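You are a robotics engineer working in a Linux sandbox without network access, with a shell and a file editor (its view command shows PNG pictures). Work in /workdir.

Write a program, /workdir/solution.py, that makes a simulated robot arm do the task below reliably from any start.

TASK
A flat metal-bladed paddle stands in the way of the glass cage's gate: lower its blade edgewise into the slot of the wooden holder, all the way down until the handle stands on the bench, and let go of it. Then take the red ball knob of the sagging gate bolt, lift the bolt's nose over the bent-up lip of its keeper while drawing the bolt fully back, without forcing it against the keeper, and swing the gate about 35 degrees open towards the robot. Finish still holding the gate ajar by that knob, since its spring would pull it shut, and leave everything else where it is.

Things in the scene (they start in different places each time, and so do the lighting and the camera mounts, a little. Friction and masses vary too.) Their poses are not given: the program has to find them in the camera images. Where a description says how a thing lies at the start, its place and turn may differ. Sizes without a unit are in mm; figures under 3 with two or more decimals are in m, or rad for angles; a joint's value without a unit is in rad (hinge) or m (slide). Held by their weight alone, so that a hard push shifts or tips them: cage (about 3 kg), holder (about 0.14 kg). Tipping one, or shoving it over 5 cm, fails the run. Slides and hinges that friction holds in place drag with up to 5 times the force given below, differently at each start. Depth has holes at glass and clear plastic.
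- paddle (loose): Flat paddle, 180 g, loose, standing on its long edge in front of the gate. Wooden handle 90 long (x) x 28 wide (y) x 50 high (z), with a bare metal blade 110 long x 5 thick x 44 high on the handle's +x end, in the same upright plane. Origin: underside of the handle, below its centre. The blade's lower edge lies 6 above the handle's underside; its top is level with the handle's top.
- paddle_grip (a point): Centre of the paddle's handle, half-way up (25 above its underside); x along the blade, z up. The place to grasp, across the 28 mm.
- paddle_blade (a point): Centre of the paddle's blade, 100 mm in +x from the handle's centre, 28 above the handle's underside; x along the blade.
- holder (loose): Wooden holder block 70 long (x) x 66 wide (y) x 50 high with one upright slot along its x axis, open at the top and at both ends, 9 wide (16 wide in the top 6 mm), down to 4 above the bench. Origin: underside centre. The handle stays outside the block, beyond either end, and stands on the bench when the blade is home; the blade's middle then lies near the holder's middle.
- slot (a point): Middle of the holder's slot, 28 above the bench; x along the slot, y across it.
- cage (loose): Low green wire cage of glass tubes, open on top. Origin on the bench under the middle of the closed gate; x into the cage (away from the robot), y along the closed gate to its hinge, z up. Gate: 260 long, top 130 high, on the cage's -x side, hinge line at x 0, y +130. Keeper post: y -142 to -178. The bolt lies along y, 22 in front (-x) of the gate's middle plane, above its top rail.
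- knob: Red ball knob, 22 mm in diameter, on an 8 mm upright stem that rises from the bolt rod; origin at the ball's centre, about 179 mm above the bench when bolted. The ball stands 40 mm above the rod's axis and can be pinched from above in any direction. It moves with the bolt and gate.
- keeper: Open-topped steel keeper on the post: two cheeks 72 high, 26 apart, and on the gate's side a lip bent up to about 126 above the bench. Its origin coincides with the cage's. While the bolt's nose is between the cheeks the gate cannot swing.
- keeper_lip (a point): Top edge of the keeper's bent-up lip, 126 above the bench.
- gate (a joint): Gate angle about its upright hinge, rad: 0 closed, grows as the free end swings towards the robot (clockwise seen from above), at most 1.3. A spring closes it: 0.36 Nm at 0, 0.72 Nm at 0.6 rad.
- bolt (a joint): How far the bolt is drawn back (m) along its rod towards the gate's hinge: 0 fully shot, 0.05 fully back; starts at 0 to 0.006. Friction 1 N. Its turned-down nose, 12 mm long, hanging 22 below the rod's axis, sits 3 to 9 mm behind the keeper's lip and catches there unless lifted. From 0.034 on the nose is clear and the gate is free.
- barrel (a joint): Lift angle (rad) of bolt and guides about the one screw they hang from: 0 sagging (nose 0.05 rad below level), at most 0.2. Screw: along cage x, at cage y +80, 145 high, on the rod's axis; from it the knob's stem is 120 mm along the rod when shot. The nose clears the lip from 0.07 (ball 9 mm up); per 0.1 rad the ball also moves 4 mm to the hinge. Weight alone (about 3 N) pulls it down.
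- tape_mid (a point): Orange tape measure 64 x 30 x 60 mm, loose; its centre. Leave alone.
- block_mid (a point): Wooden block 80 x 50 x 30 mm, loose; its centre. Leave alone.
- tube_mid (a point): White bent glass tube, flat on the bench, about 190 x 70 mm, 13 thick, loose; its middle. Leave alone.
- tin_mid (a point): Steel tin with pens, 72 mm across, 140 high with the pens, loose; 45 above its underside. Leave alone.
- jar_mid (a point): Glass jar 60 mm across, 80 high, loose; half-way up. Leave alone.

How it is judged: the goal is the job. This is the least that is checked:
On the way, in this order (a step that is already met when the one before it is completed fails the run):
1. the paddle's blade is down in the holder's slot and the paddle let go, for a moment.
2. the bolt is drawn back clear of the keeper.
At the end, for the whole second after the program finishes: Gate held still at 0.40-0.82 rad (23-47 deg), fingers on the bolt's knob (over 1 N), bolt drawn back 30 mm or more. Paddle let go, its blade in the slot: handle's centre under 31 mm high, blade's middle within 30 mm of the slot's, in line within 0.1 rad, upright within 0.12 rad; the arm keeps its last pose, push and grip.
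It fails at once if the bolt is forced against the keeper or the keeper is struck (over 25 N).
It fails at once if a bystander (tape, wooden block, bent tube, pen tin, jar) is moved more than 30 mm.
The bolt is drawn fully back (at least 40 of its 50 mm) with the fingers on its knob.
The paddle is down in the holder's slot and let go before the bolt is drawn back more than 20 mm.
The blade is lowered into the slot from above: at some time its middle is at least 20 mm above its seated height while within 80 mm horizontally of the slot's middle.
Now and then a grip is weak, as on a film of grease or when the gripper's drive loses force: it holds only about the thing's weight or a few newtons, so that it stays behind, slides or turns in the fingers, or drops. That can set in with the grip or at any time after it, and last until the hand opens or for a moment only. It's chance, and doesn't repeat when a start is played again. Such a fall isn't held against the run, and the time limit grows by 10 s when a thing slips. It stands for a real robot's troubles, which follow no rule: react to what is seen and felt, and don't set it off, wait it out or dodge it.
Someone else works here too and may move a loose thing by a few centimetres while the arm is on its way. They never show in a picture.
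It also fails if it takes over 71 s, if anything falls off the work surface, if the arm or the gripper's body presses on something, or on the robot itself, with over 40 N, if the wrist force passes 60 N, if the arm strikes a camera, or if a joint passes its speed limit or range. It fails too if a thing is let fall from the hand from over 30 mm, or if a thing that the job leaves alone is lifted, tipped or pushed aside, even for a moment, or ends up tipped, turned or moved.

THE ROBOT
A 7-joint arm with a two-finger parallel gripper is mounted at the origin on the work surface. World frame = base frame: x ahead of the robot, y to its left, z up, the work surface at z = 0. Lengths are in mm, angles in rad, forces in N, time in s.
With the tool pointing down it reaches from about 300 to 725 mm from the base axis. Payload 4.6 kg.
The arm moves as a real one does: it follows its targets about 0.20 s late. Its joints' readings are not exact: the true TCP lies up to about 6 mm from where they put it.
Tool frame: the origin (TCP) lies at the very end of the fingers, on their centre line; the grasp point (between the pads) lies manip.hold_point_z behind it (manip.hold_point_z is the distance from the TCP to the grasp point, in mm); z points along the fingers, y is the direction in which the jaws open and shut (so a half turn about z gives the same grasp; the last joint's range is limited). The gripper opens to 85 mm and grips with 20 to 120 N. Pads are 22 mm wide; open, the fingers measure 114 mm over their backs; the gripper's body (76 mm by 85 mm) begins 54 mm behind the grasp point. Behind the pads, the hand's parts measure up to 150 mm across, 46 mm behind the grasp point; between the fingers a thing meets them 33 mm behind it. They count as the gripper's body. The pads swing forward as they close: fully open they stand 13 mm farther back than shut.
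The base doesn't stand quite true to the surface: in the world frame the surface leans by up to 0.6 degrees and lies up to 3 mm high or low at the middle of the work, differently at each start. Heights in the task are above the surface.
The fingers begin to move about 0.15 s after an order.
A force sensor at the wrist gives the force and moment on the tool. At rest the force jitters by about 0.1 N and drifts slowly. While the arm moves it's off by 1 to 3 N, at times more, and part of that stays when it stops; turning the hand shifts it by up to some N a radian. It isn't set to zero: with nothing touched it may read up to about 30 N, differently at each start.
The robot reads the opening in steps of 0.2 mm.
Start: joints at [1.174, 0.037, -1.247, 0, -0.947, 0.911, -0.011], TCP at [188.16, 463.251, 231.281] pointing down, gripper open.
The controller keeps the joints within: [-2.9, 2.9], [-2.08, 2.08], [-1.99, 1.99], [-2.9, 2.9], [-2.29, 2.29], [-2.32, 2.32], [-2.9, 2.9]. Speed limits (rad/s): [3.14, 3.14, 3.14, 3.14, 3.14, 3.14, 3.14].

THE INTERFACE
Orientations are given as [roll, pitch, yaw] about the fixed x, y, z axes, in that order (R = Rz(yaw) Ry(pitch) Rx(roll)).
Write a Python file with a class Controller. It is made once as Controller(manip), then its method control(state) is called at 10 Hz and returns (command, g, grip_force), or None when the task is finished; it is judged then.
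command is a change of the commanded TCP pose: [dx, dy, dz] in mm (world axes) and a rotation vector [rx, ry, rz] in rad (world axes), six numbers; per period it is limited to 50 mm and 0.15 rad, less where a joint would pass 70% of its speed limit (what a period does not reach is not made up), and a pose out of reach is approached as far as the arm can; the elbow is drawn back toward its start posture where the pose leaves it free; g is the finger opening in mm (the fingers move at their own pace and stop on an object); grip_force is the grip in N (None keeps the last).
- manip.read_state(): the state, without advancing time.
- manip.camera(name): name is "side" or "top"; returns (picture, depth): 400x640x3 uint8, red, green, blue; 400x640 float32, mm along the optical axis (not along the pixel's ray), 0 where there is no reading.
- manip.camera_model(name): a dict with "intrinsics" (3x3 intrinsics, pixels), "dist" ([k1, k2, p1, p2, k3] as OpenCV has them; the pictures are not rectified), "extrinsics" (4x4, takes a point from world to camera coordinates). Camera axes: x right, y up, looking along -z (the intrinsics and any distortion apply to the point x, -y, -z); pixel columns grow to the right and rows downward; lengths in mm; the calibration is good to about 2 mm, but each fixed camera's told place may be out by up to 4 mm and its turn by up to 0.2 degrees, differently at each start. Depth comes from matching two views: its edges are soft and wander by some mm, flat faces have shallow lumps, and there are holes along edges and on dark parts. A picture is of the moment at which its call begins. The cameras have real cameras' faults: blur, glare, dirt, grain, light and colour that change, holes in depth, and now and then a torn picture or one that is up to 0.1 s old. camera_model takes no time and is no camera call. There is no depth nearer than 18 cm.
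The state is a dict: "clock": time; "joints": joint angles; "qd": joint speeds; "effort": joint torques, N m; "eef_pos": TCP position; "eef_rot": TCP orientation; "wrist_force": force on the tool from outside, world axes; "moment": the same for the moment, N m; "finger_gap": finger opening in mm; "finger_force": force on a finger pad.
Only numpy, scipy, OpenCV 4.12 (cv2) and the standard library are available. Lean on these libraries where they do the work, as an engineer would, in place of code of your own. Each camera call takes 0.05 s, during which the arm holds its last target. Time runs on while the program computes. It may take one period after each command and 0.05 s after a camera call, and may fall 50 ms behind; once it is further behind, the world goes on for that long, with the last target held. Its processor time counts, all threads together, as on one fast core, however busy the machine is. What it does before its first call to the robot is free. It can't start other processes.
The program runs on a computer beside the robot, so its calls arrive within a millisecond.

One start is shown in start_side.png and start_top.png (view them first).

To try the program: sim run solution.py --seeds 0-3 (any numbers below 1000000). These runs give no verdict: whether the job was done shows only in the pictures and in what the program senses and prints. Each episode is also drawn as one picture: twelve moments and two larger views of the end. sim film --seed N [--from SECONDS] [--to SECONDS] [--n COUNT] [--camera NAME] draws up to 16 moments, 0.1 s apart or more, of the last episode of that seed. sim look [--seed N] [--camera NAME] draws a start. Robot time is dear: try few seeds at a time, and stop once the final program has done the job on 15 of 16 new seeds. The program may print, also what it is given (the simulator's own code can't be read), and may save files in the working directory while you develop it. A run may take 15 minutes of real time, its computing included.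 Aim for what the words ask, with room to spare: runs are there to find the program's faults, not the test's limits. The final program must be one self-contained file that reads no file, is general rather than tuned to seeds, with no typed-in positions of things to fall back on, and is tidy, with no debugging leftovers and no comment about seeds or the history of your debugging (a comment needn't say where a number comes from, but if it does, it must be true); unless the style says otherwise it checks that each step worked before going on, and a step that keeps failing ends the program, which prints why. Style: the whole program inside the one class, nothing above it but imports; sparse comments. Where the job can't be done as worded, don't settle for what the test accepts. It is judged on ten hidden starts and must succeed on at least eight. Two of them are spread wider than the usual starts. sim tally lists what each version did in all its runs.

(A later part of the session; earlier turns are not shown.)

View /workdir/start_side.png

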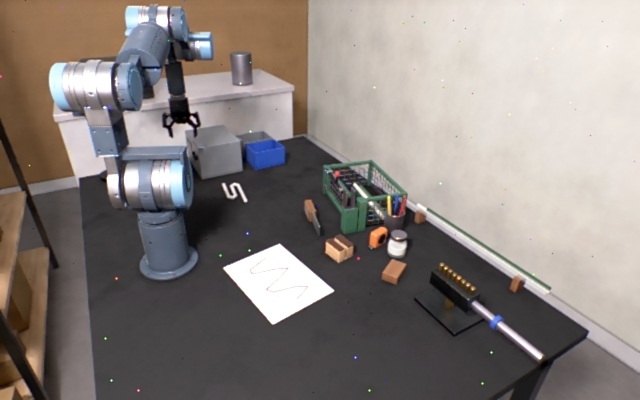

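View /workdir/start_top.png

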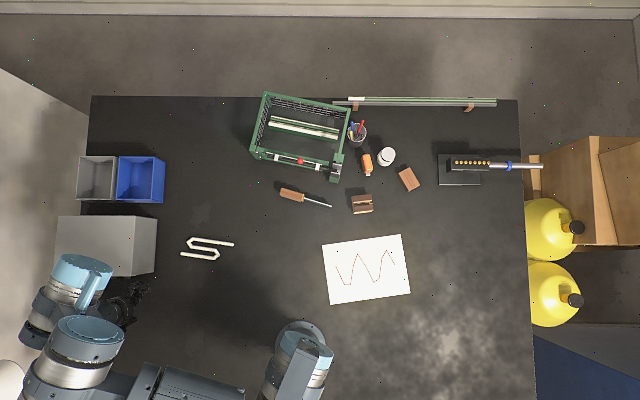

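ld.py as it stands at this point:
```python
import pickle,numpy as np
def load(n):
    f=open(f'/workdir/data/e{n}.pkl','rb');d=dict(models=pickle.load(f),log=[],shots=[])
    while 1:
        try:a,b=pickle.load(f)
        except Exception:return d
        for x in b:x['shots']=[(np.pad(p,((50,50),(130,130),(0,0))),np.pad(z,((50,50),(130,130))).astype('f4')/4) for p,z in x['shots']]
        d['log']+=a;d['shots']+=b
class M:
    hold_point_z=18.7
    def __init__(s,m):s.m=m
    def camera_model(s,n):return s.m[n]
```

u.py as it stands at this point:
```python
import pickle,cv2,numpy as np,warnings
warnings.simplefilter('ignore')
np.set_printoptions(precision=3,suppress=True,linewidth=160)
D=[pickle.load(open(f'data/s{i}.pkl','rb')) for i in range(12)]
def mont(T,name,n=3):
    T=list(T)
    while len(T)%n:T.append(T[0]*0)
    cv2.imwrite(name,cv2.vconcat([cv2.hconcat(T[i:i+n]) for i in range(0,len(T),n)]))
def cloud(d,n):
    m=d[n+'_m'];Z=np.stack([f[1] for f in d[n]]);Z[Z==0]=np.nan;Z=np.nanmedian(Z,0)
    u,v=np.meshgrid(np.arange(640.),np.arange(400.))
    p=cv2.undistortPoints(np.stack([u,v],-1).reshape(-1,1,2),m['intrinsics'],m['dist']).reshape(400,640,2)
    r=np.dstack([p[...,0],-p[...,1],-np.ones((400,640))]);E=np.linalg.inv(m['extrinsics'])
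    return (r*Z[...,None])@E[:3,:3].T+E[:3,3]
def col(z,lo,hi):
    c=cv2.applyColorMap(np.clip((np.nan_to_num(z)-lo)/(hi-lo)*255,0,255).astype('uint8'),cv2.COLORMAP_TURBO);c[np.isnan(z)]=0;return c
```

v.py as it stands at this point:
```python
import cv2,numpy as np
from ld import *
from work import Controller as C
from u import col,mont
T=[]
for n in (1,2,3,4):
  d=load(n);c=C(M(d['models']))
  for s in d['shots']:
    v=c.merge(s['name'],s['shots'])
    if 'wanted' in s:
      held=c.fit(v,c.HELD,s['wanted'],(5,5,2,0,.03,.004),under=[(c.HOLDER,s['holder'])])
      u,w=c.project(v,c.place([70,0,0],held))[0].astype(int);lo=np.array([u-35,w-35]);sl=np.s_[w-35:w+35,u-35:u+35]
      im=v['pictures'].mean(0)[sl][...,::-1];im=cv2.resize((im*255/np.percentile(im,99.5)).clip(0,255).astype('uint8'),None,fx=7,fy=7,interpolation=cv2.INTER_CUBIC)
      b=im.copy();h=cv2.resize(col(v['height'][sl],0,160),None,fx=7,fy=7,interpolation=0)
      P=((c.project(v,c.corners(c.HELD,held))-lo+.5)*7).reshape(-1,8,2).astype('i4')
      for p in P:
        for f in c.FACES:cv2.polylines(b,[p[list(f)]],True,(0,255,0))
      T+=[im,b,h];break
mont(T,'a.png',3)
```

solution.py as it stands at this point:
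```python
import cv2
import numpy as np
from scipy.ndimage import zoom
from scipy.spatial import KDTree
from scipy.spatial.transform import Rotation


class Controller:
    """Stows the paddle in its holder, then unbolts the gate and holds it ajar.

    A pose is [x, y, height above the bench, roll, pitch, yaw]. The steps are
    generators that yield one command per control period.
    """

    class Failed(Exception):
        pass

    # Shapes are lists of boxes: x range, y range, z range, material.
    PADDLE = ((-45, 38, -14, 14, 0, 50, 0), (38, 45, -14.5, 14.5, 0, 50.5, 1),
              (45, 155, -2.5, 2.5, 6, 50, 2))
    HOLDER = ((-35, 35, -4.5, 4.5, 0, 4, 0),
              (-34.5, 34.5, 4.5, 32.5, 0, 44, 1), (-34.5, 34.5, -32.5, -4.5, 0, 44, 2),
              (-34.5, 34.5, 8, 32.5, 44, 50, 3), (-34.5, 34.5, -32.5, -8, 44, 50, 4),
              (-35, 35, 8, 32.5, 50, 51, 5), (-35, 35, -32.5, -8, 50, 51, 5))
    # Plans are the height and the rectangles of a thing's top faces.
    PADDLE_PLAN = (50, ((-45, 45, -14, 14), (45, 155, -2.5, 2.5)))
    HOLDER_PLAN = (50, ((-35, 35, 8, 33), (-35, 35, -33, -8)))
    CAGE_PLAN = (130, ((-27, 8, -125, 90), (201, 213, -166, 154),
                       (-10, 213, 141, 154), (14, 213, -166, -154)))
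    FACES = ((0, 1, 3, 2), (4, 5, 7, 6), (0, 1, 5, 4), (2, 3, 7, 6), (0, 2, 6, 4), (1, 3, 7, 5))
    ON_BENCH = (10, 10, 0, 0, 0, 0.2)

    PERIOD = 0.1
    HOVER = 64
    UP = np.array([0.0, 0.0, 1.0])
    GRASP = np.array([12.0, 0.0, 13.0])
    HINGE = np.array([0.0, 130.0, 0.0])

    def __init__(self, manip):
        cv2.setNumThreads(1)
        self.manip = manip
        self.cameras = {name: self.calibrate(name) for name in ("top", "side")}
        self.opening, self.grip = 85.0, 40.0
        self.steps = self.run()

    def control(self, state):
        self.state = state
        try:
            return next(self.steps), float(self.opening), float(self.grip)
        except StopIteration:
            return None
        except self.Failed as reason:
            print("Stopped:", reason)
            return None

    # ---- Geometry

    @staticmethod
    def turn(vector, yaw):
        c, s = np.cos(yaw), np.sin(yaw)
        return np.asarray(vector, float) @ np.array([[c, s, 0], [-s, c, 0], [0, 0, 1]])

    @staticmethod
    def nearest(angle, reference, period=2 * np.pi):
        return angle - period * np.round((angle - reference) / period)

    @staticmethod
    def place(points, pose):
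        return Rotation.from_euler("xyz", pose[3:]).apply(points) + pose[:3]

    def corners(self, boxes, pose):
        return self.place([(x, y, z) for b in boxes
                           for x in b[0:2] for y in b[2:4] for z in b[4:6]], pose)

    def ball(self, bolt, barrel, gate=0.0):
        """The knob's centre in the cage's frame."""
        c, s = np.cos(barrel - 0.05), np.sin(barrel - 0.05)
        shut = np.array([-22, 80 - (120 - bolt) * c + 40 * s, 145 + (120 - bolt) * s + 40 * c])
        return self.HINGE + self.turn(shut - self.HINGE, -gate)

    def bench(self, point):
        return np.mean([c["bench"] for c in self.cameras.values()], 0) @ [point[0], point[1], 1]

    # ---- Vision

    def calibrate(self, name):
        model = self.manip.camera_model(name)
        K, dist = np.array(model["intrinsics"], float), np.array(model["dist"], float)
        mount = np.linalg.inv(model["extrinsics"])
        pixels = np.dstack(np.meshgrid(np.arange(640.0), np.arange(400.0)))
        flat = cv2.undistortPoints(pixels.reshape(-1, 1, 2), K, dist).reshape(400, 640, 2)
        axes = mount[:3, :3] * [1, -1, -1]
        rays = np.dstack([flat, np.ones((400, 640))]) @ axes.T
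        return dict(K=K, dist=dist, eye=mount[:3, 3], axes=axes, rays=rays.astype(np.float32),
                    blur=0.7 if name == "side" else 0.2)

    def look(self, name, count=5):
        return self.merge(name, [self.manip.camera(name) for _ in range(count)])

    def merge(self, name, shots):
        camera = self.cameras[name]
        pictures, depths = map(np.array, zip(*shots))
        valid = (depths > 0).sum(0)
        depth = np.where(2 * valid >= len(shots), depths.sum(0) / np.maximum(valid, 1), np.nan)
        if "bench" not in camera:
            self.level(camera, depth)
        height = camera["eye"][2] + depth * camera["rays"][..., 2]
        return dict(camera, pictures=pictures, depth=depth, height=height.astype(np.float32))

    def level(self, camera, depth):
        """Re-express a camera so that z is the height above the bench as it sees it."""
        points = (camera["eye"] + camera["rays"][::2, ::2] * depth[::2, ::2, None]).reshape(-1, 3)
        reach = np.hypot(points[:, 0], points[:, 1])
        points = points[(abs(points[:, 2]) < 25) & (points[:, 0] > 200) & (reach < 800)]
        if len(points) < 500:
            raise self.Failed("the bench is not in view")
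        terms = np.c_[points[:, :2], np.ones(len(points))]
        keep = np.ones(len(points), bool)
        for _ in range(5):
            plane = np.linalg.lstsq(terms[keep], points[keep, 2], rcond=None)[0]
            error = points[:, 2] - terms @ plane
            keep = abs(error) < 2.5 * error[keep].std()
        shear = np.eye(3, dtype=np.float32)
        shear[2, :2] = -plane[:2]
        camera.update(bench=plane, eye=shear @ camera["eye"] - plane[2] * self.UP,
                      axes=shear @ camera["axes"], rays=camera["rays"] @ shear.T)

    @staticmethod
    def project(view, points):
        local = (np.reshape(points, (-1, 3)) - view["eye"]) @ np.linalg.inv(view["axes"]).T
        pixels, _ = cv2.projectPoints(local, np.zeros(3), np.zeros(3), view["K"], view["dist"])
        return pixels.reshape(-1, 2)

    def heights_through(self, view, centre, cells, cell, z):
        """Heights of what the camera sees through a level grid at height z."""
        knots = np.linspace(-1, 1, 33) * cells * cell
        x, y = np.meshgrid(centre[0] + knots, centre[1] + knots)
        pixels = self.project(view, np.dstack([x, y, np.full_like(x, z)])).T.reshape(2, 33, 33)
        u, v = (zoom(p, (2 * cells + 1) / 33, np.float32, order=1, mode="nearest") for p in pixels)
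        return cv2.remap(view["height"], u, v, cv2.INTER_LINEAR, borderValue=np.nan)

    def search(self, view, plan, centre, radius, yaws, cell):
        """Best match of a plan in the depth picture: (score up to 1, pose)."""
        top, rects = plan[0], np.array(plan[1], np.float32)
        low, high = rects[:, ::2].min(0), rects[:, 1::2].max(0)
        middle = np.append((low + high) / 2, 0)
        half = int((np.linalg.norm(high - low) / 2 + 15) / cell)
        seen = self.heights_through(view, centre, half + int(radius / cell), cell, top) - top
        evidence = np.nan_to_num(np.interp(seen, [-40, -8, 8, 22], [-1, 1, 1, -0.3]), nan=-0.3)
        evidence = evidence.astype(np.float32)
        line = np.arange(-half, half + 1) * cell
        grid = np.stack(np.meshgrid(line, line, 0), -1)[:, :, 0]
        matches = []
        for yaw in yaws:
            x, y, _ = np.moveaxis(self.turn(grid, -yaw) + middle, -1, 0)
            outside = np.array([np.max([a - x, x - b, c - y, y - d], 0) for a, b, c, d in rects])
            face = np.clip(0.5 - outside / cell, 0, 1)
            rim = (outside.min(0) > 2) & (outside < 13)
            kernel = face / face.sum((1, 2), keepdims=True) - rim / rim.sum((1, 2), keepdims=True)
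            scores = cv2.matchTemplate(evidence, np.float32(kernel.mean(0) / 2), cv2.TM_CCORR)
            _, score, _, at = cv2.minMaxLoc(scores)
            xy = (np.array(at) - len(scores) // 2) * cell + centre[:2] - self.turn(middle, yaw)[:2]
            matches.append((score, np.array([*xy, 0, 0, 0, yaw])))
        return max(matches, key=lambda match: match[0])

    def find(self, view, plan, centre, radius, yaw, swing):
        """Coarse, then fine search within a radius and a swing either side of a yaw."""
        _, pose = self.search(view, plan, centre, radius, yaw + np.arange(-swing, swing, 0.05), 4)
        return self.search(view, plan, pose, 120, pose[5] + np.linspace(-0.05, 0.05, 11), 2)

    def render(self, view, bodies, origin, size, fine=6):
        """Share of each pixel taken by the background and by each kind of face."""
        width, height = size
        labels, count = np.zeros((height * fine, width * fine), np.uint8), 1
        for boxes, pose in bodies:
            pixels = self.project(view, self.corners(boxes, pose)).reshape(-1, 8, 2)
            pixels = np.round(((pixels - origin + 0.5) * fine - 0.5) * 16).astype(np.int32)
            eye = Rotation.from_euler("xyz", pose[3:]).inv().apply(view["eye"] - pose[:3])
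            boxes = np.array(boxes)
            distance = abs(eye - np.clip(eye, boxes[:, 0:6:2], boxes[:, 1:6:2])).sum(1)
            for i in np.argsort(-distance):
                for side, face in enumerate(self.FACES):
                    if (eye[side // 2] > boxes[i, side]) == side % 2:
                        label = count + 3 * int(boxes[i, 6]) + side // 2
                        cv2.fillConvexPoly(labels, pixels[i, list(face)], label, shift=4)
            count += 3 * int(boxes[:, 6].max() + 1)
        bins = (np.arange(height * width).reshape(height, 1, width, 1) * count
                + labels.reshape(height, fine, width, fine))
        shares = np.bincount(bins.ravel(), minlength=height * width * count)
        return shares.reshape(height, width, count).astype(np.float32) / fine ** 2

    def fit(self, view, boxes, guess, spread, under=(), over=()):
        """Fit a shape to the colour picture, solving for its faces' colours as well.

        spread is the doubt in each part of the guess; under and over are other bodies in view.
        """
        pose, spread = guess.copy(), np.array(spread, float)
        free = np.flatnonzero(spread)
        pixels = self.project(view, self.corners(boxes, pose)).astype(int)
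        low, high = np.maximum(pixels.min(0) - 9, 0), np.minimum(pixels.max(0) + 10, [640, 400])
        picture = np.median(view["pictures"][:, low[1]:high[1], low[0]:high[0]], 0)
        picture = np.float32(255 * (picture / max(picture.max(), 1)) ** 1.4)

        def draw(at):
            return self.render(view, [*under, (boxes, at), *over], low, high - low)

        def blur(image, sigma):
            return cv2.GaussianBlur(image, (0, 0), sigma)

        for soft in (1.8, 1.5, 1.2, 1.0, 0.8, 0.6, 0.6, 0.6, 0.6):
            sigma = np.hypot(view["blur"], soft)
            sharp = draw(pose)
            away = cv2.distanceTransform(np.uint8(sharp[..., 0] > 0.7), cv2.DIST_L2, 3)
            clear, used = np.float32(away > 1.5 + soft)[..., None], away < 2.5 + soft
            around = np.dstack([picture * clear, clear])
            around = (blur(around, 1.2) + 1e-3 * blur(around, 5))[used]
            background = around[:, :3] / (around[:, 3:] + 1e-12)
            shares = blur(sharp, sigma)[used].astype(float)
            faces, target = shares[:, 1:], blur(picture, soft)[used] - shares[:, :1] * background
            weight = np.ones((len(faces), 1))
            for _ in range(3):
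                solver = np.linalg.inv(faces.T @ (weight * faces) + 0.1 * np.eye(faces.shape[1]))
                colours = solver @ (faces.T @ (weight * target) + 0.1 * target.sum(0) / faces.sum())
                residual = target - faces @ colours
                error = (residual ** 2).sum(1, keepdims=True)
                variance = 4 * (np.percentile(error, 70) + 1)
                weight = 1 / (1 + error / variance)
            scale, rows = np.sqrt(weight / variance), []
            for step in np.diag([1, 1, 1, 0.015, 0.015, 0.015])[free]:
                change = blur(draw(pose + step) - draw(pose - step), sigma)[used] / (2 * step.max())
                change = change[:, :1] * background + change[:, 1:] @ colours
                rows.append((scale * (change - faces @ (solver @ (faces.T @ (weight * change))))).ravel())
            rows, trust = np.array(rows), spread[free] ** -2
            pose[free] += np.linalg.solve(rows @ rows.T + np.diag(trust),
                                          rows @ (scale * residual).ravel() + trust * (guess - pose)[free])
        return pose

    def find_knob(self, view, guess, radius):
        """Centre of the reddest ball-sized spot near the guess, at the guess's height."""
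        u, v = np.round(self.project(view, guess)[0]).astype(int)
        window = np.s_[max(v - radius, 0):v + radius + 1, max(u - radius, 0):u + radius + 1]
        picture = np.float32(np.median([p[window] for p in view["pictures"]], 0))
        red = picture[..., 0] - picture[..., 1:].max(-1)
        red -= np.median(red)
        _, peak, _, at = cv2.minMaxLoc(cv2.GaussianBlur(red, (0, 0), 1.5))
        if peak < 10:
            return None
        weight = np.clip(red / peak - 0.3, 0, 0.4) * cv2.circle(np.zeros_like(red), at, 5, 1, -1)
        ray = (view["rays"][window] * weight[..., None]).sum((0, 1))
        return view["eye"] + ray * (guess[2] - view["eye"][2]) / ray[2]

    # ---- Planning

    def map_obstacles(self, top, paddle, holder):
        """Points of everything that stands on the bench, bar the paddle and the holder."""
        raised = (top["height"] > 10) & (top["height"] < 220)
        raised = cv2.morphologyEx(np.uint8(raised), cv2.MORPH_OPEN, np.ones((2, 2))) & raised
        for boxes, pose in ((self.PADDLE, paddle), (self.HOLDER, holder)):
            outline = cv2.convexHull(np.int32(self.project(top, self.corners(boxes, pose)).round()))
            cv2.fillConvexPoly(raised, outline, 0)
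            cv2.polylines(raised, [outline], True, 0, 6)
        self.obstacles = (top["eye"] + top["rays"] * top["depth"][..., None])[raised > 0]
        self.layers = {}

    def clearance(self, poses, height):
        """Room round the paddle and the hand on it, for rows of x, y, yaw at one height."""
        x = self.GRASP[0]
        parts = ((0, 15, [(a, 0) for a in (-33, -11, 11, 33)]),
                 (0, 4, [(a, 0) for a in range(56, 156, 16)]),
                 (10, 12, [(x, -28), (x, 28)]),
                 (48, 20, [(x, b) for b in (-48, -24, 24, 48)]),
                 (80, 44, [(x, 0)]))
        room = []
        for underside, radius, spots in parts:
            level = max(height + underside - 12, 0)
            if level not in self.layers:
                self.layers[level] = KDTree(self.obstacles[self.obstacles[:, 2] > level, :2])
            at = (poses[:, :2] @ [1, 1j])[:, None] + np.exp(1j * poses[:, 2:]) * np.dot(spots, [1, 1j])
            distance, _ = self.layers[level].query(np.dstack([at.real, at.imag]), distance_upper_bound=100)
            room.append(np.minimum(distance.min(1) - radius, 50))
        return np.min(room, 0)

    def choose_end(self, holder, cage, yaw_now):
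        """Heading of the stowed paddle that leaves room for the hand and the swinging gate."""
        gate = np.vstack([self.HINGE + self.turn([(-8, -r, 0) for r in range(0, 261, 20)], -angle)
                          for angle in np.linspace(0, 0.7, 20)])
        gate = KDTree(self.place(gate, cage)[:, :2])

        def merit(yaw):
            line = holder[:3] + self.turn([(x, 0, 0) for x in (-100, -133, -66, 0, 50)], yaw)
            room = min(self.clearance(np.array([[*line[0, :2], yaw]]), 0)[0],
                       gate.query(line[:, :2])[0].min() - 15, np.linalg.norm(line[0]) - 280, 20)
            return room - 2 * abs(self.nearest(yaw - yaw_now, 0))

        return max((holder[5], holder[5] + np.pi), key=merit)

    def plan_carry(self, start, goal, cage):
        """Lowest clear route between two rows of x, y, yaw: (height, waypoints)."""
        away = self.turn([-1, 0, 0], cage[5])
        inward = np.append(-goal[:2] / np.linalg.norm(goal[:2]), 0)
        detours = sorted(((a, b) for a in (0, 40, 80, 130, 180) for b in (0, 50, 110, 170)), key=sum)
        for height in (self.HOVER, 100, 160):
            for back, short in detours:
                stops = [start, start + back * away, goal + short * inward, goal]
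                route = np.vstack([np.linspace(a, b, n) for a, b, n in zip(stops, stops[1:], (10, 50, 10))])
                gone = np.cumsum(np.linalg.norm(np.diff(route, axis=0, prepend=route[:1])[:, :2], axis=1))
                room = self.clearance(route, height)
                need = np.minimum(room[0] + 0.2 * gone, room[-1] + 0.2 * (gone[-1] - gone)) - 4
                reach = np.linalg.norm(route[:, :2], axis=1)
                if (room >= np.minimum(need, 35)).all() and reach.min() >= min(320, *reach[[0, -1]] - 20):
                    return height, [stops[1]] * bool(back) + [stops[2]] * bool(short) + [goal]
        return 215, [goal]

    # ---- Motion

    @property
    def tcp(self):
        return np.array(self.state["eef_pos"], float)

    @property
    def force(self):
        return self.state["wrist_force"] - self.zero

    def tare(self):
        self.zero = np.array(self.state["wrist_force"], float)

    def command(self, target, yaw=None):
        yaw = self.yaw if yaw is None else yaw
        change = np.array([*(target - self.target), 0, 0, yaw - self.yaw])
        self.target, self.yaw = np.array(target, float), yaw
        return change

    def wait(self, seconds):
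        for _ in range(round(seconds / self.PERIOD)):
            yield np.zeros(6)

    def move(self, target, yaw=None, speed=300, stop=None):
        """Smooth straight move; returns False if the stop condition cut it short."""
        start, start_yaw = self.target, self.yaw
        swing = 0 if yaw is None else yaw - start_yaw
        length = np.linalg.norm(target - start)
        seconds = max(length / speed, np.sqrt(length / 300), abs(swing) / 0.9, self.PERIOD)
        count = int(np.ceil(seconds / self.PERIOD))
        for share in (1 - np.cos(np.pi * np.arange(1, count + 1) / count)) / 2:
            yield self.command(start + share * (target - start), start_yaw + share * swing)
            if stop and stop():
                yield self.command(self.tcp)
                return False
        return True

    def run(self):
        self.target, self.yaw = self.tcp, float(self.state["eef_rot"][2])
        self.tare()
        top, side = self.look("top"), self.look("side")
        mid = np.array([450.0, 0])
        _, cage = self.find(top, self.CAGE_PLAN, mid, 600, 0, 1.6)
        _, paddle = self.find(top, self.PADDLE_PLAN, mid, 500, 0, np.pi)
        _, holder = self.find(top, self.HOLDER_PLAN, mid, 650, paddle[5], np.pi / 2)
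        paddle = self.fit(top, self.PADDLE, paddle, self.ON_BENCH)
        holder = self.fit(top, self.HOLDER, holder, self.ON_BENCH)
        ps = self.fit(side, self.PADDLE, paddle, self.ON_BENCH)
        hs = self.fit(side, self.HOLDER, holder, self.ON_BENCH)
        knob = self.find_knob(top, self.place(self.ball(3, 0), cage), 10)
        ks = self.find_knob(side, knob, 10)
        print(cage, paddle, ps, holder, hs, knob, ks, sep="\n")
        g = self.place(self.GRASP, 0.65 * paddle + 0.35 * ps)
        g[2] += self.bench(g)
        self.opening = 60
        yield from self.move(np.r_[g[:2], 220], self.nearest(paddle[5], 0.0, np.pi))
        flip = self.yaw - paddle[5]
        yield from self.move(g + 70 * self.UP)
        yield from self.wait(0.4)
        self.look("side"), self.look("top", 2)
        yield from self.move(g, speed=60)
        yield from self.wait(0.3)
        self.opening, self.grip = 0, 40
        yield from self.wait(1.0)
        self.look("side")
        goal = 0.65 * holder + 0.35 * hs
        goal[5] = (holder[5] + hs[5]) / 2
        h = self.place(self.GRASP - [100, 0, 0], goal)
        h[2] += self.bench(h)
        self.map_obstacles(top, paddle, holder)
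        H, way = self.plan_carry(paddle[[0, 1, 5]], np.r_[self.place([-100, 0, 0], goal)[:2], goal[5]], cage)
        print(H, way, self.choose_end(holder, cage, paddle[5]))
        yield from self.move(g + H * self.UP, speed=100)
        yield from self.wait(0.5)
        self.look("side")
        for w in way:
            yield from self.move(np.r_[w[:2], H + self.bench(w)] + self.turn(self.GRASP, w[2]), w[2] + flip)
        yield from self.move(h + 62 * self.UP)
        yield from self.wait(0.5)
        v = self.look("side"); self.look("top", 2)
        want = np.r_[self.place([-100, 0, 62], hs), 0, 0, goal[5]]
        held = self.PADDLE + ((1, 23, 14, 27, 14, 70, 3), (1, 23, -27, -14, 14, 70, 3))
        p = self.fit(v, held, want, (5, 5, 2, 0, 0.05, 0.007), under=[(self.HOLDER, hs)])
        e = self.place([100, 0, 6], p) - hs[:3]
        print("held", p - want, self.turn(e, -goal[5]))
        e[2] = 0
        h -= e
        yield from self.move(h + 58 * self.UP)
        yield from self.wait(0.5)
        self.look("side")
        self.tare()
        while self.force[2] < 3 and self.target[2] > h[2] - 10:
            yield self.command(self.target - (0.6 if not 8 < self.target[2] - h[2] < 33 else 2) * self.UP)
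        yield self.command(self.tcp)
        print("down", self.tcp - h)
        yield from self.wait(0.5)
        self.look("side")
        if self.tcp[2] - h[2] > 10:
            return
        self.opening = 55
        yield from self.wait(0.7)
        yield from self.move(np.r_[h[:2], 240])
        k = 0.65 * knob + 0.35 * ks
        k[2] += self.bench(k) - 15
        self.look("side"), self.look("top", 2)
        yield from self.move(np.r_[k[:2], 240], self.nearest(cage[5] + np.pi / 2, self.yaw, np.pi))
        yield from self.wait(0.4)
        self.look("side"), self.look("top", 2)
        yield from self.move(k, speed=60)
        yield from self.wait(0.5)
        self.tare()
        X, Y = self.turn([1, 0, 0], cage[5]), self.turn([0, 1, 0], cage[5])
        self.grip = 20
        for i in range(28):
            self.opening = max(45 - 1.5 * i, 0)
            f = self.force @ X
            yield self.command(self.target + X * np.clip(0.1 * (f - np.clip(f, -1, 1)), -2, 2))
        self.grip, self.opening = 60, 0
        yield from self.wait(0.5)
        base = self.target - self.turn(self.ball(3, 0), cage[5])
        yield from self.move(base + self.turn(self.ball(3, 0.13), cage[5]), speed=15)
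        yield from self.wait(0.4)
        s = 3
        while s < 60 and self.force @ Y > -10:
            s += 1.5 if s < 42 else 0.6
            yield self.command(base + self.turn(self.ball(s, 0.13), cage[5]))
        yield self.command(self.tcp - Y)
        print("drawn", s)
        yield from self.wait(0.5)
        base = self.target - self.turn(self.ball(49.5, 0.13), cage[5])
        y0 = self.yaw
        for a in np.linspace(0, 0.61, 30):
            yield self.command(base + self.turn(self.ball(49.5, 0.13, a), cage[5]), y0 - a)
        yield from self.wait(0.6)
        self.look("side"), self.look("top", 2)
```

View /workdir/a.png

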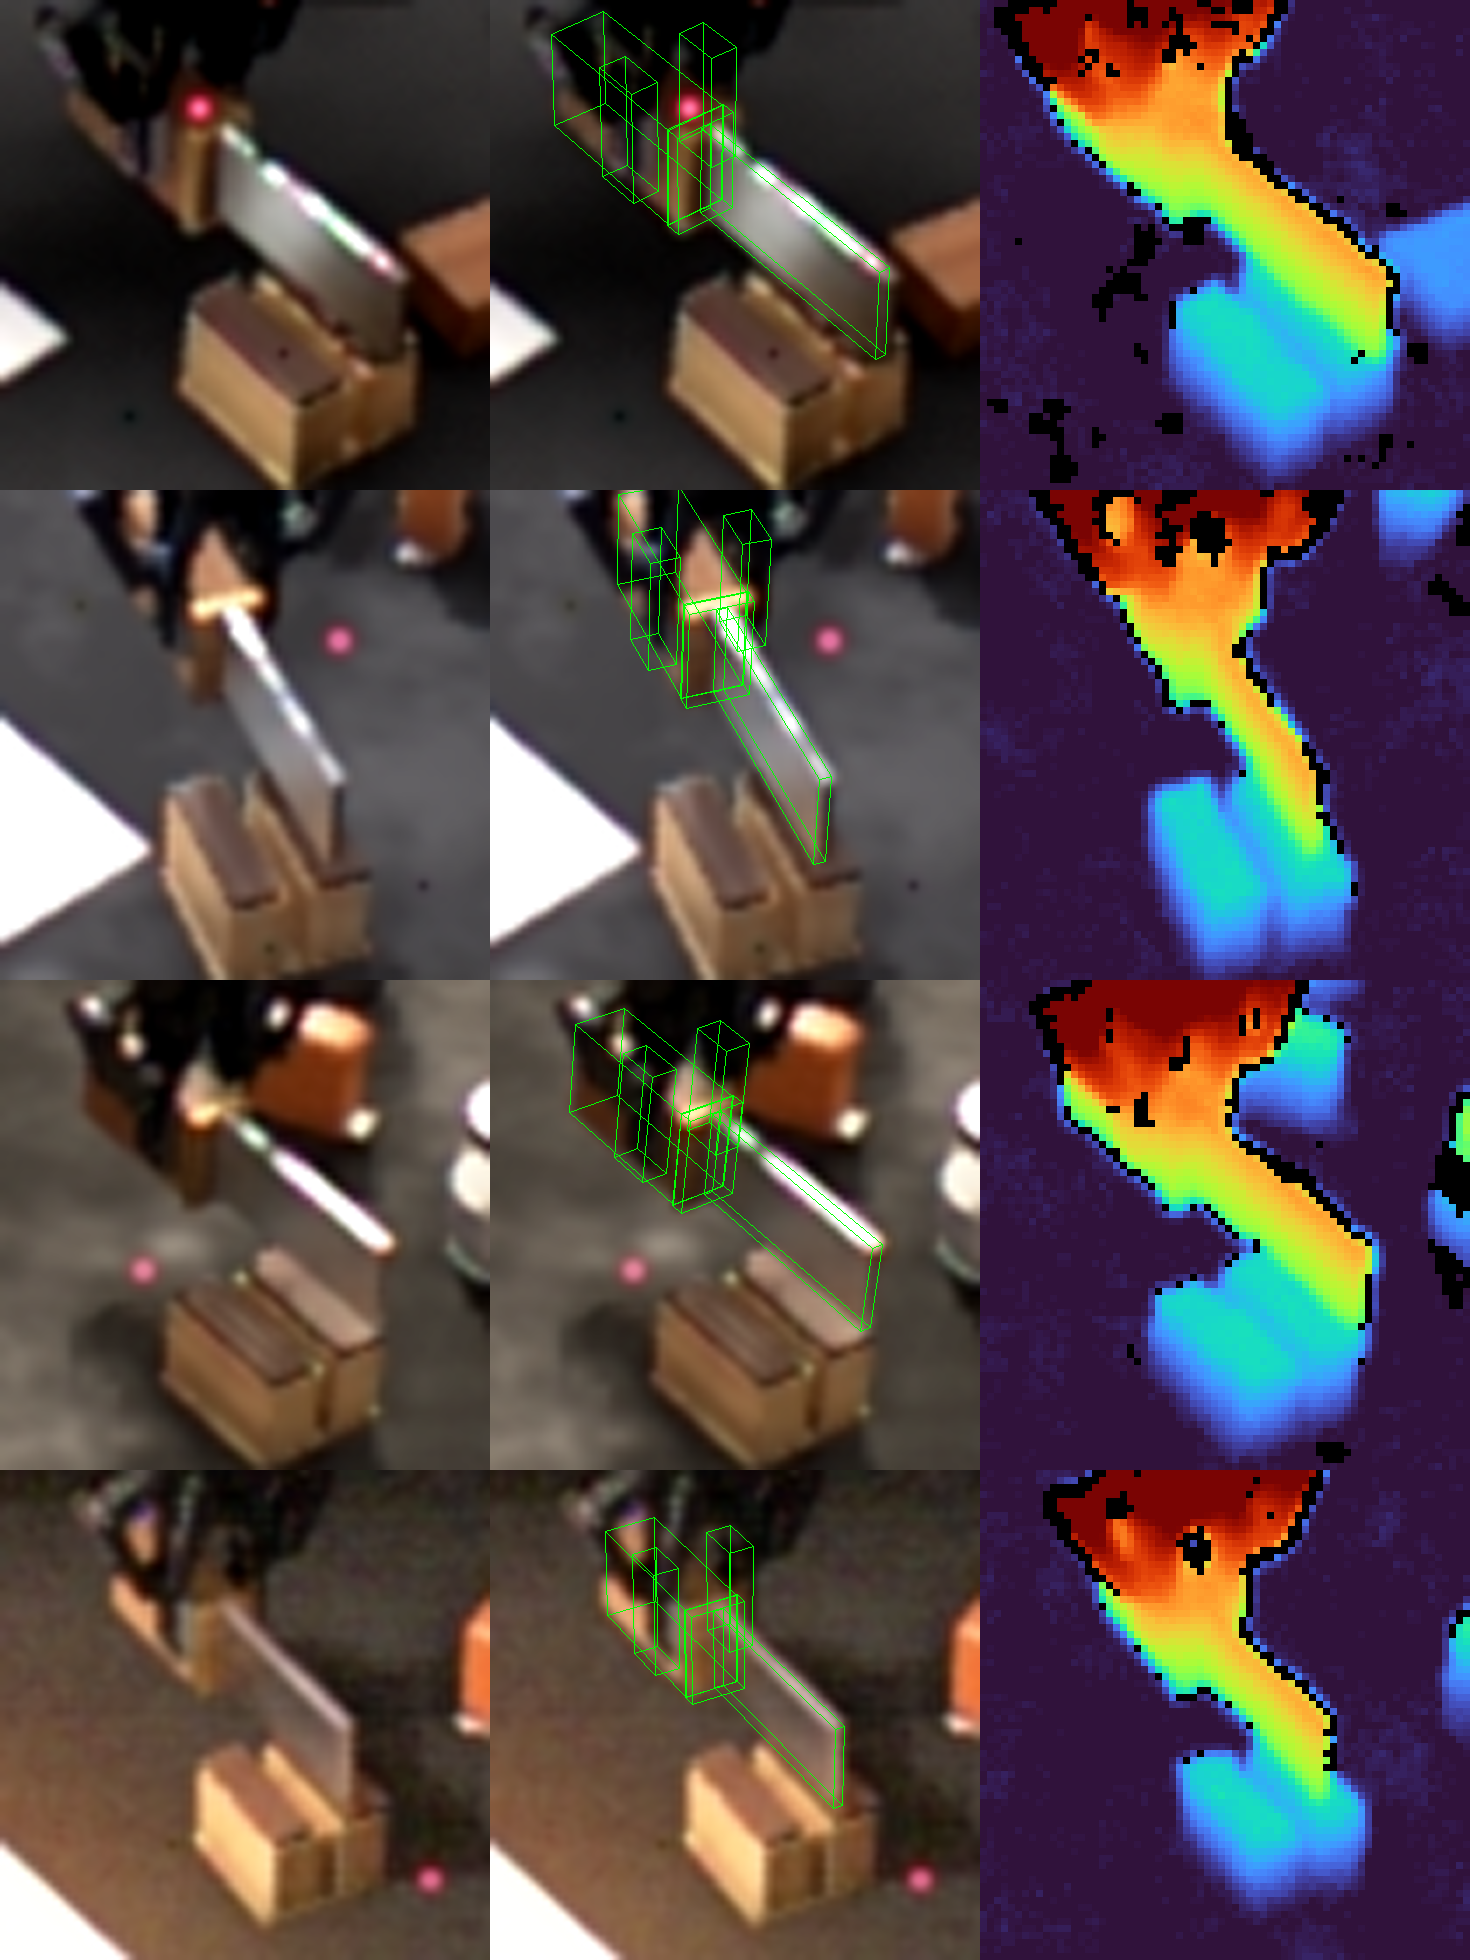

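```bash
cd /workdir; python3 - <<'E'
s=open('work.py').read()
s=s.replace("    def render(",'''    def align(self, view, boxes, guess, spread, reach=25):
        """Fit a shape to the depth picture; spread is the doubt in each part of the guess."""
        spread, boxes = np.array(spread, float), np.array(boxes, float)
        free = np.flatnonzero(spread)
        eye = self.unplace(view["eye"], guess)
        faces = []
        for box in boxes:
            for side in range(6):
                if (eye[side // 2] > box[side]) == side % 2:
                    faces.append(box[:6].reshape(3, 2).copy())
                    faces[-1][side // 2] = box[side]
        low, high = np.moveaxis(faces, -1, 0)

        def distance(points, pose):
            local = self.unplace(points, pose)[:, None]
            return np.linalg.norm(local - np.clip(local, low, high), axis=2).min(1)

        def shifted(change):
            return guess + change @ np.diag(spread)[free]

        points = view["points"][np.linalg.norm(view["points"] - guess[:3], axis=1) < 220]
        points = points[distance(points, guess) < reach]
        change = np.zeros(len(free))
        for scale in (6, 2):
            change = least_squares(lambda c: np.r_[distance(points, shifted(c)), 2 * c], change,
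                                   loss="cauchy", f_scale=scale, max_nfev=20, xtol=1e-3).x
        return shifted(change)

    def render(''')
s=s.replace("    def corners(",'''    @staticmethod
    def unplace(points, pose):
        return (points - pose[:3]) @ Rotation.from_euler("xyz", pose[3:]).as_matrix()

    def corners(''').replace('Rotation.from_euler("xyz", pose[3:]).inv().apply(view["eye"] - pose[:3])','self.unplace(view["eye"], pose)')
s=s.replace('''        return dict(camera, pictures=pictures, depth=depth, height=height.astype(np.float32))''','''        solid = (np.hypot(*np.gradient(depth)) < 14) & (height > 8) & (height < 300)
        return dict(camera, pictures=pictures, height=height.astype(np.float32),
                    points=camera["eye"] + camera["rays"][solid] * depth[solid, None])''')
s=s.replace('''(top["eye"] + top["rays"] * top["depth"][..., None])[raised > 0]''','''self.on_ray(top, top["rays"][raised > 0], top["height"][raised > 0, None])''')
s=s.replace('''        return view["eye"] + ray * (guess[2] - view["eye"][2]) / ray[2]''','''        return self.on_ray(view, ray, guess[2])''')
s=s.replace("    def heights_through(",'''    @staticmethod
    def on_ray(view, rays, height):
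        return view["eye"] + rays * (height - view["eye"][2]) / rays[..., 2:]

    def heights_through(''')
s=s.replace("from scipy.spatial import","from scipy.optimize import least_squares\nfrom scipy.spatial import")
open('work.py','w').write(s)
E
cat > v.py <<'E'
import cv2,numpy as np,time
from ld import *
from work import Controller as C
from u import *
PS=((-45,45,-14,14,0,50,0),(45,155,-2.5,2.5,6,50,0));HS=((-35,35,7,33,0,50,0),(-35,35,-33,-7,0,50,0))
for n in (1,2,3,4):
  d=load(n);c=C(M(d['models']));L=d['log']
  I=[l for l in L if 'insert_blade' in l['where']]
  S=[s for s in d['shots'] if 'wanted' in s][0];yaw=S['wanted'][5];ac=c.turn([0,1,0],yaw)
  w=[l for l in I if l['where'].endswith('insert_blade') and l['eef_pos'][2]<I[0]['eef_pos'][2]-19 and c.turn(l['moment']-l['zero'][3:],-yaw)[0]<-.05][0]
  truth=(S['state']['eef_pos']-w['eef_pos'])@ac+1.9
  print(n,'truth',round(truth,2))
  c.merge('side',d['shots'][1]['shots']);v=c.merge('side',S['shots']);W=S['wanted']
  f=lambda p,q=W:c.turn(c.place([100,0,28],p)-c.place([100,0,28],q),-yaw)
  for sp in((5,5,2,0,.03,.004),(5,5,0,0,0,0),(5,5,1,0,0,0)):print('  col',f(c.fit(v,c.HELD,W,sp,under=[(c.HOLDER,S['holder'])])))
  t=time.time();h=c.align(v,HS,S['holder'],(10,10,0,0,0,.1),10);print('  holder',c.turn(h[:3]-S['holder'][:3],-yaw),h[5]-S['holder'][5],time.time()-t)
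  for sp in((5,5,0,0,0,0),(5,5,10,0,.2,0)):p=c.align(v,PS,W,sp,15);print('  dep',f(p),p[4])
for d in D:
    c=C(M({n:d[n+'_m'] for n in('top','side')}));c.look=lambda n:c.merge(n,d[n]);c.survey();v=c.look('side');o=[]
    for nm,B,pl in(('paddle',PS,c.PADDLE_PLAN),('holder',HS,c.HOLDER_PLAN)):
        q=c.seen[nm];sc,r=c.find(v,pl,q,130,q[5],.6);o+=[(c.align(v,B,r,c.ON_BENCH)-q)[[0,1,5]],(c.align(v,B,q,c.ON_BENCH)-q)[[0,1,5]]]
    print(*o)
E
python3 v.py
```

```text
1 truth 0.8
  col [-2.955 -0.062 -0.509]
  col [-2.201 -0.138  0.   ]
  col [-2.605  0.205 -0.609]
  holder [-0.183  1.13   0.   ] -0.010460176503362728 0.01385188102722168
  dep [-0.805  1.723  0.   ] 0.0
  dep [-0.765  1.698 -1.509] 0.019475218512595902
2 truth 6.28
  col [-5.503  4.406  3.028]
  col [-8.629  5.597  0.   ]
  col [-8.03   5.361  0.548]
  holder [0.813 1.096 0.   ] -0.005867800244867327 0.01602005958557129
  dep [-6.693  5.325  0.   ] 0.0
  dep [-7.191  4.983 -2.872] 0.05456692065724934
3 truth 8.94
  col [0.665 5.038 0.783]
  col [-0.503  5.52   0.   ]
  col [0.255 4.696 1.096]
  holder [ 5.933 -3.598  0.   ] -0.028259791765312015 0.01454019546508789
  dep [1.223 4.722 0.   ] 0.0
  dep [1.137 4.719 0.029] 0.05540355119284236
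4 truth -1.63
  col [-1.606 -4.38   3.183]
  col [-6.629 -1.921  0.   ]
  col [-5.701 -2.858  0.961]
  holder [-2.508  1.5    0.   ] -0.06267276907480124 0.014115095138549805
  dep [-9.951 -0.11   0.   ] 0.0
  dep [-9.883 -0.18  -2.668] 0.04349981268324091
[3.433 1.647 0.001] [3.443 1.671 0.001] [-0.672  0.402 -0.032] [-0.668  0.404 -0.032]
[1.653 2.521 0.017] [1.66  2.53  0.017] [ 1.509  0.154 -0.001] [ 1.51   0.156 -0.001]
[0.924 1.588 0.006] [0.925 1.599 0.006] [ 1.565 -0.664  0.014] [ 1.566 -0.662  0.014]
[ 2.     1.188 -0.005] [ 1.234  3.25  -0.006] [ 3.404 -0.6   -0.022] [ 3.405 -0.597 -0.022]
[ 1.639  5.102 -0.001] [ 1.641  5.104 -0.001] [ 1.991  2.308 -0.034] [ 1.993  2.311 -0.033]
[ 2.345 -0.403  0.012] [ 2.323 -0.299  0.012] [ 0.215 -0.801  0.003] [ 0.221 -0.799  0.003]
[ 1.967  7.286 -0.009] [ 1.986  7.366 -0.009] [ 2.283  1.926 -0.036] [ 2.283  1.927 -0.036]
[-1.512  2.723  0.016] [-1.504  2.728  0.016] [ 2.059 -3.363  0.006] [ 2.06  -3.356  0.006]
[0.192 3.034 0.01 ] [0.196 3.04  0.01 ] [ 1.579 -2.186  0.006] [ 1.581 -2.183  0.006]
[ 2.076  1.066 -0.007] [ 2.073  1.074 -0.007] [-0.977 -1.696 -0.031] [-0.972 -1.693 -0.031]
[ 3.402  0.854 -0.018] [ 3.394  0.994 -0.019] [ 4.757 -3.363 -0.006] [ 4.758 -3.357 -0.006]
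[-2.581 -4.245  0.036] [-2.986 -1.848  0.041] [1.844 1.386 0.002] [1.845 1.387 0.002]
```

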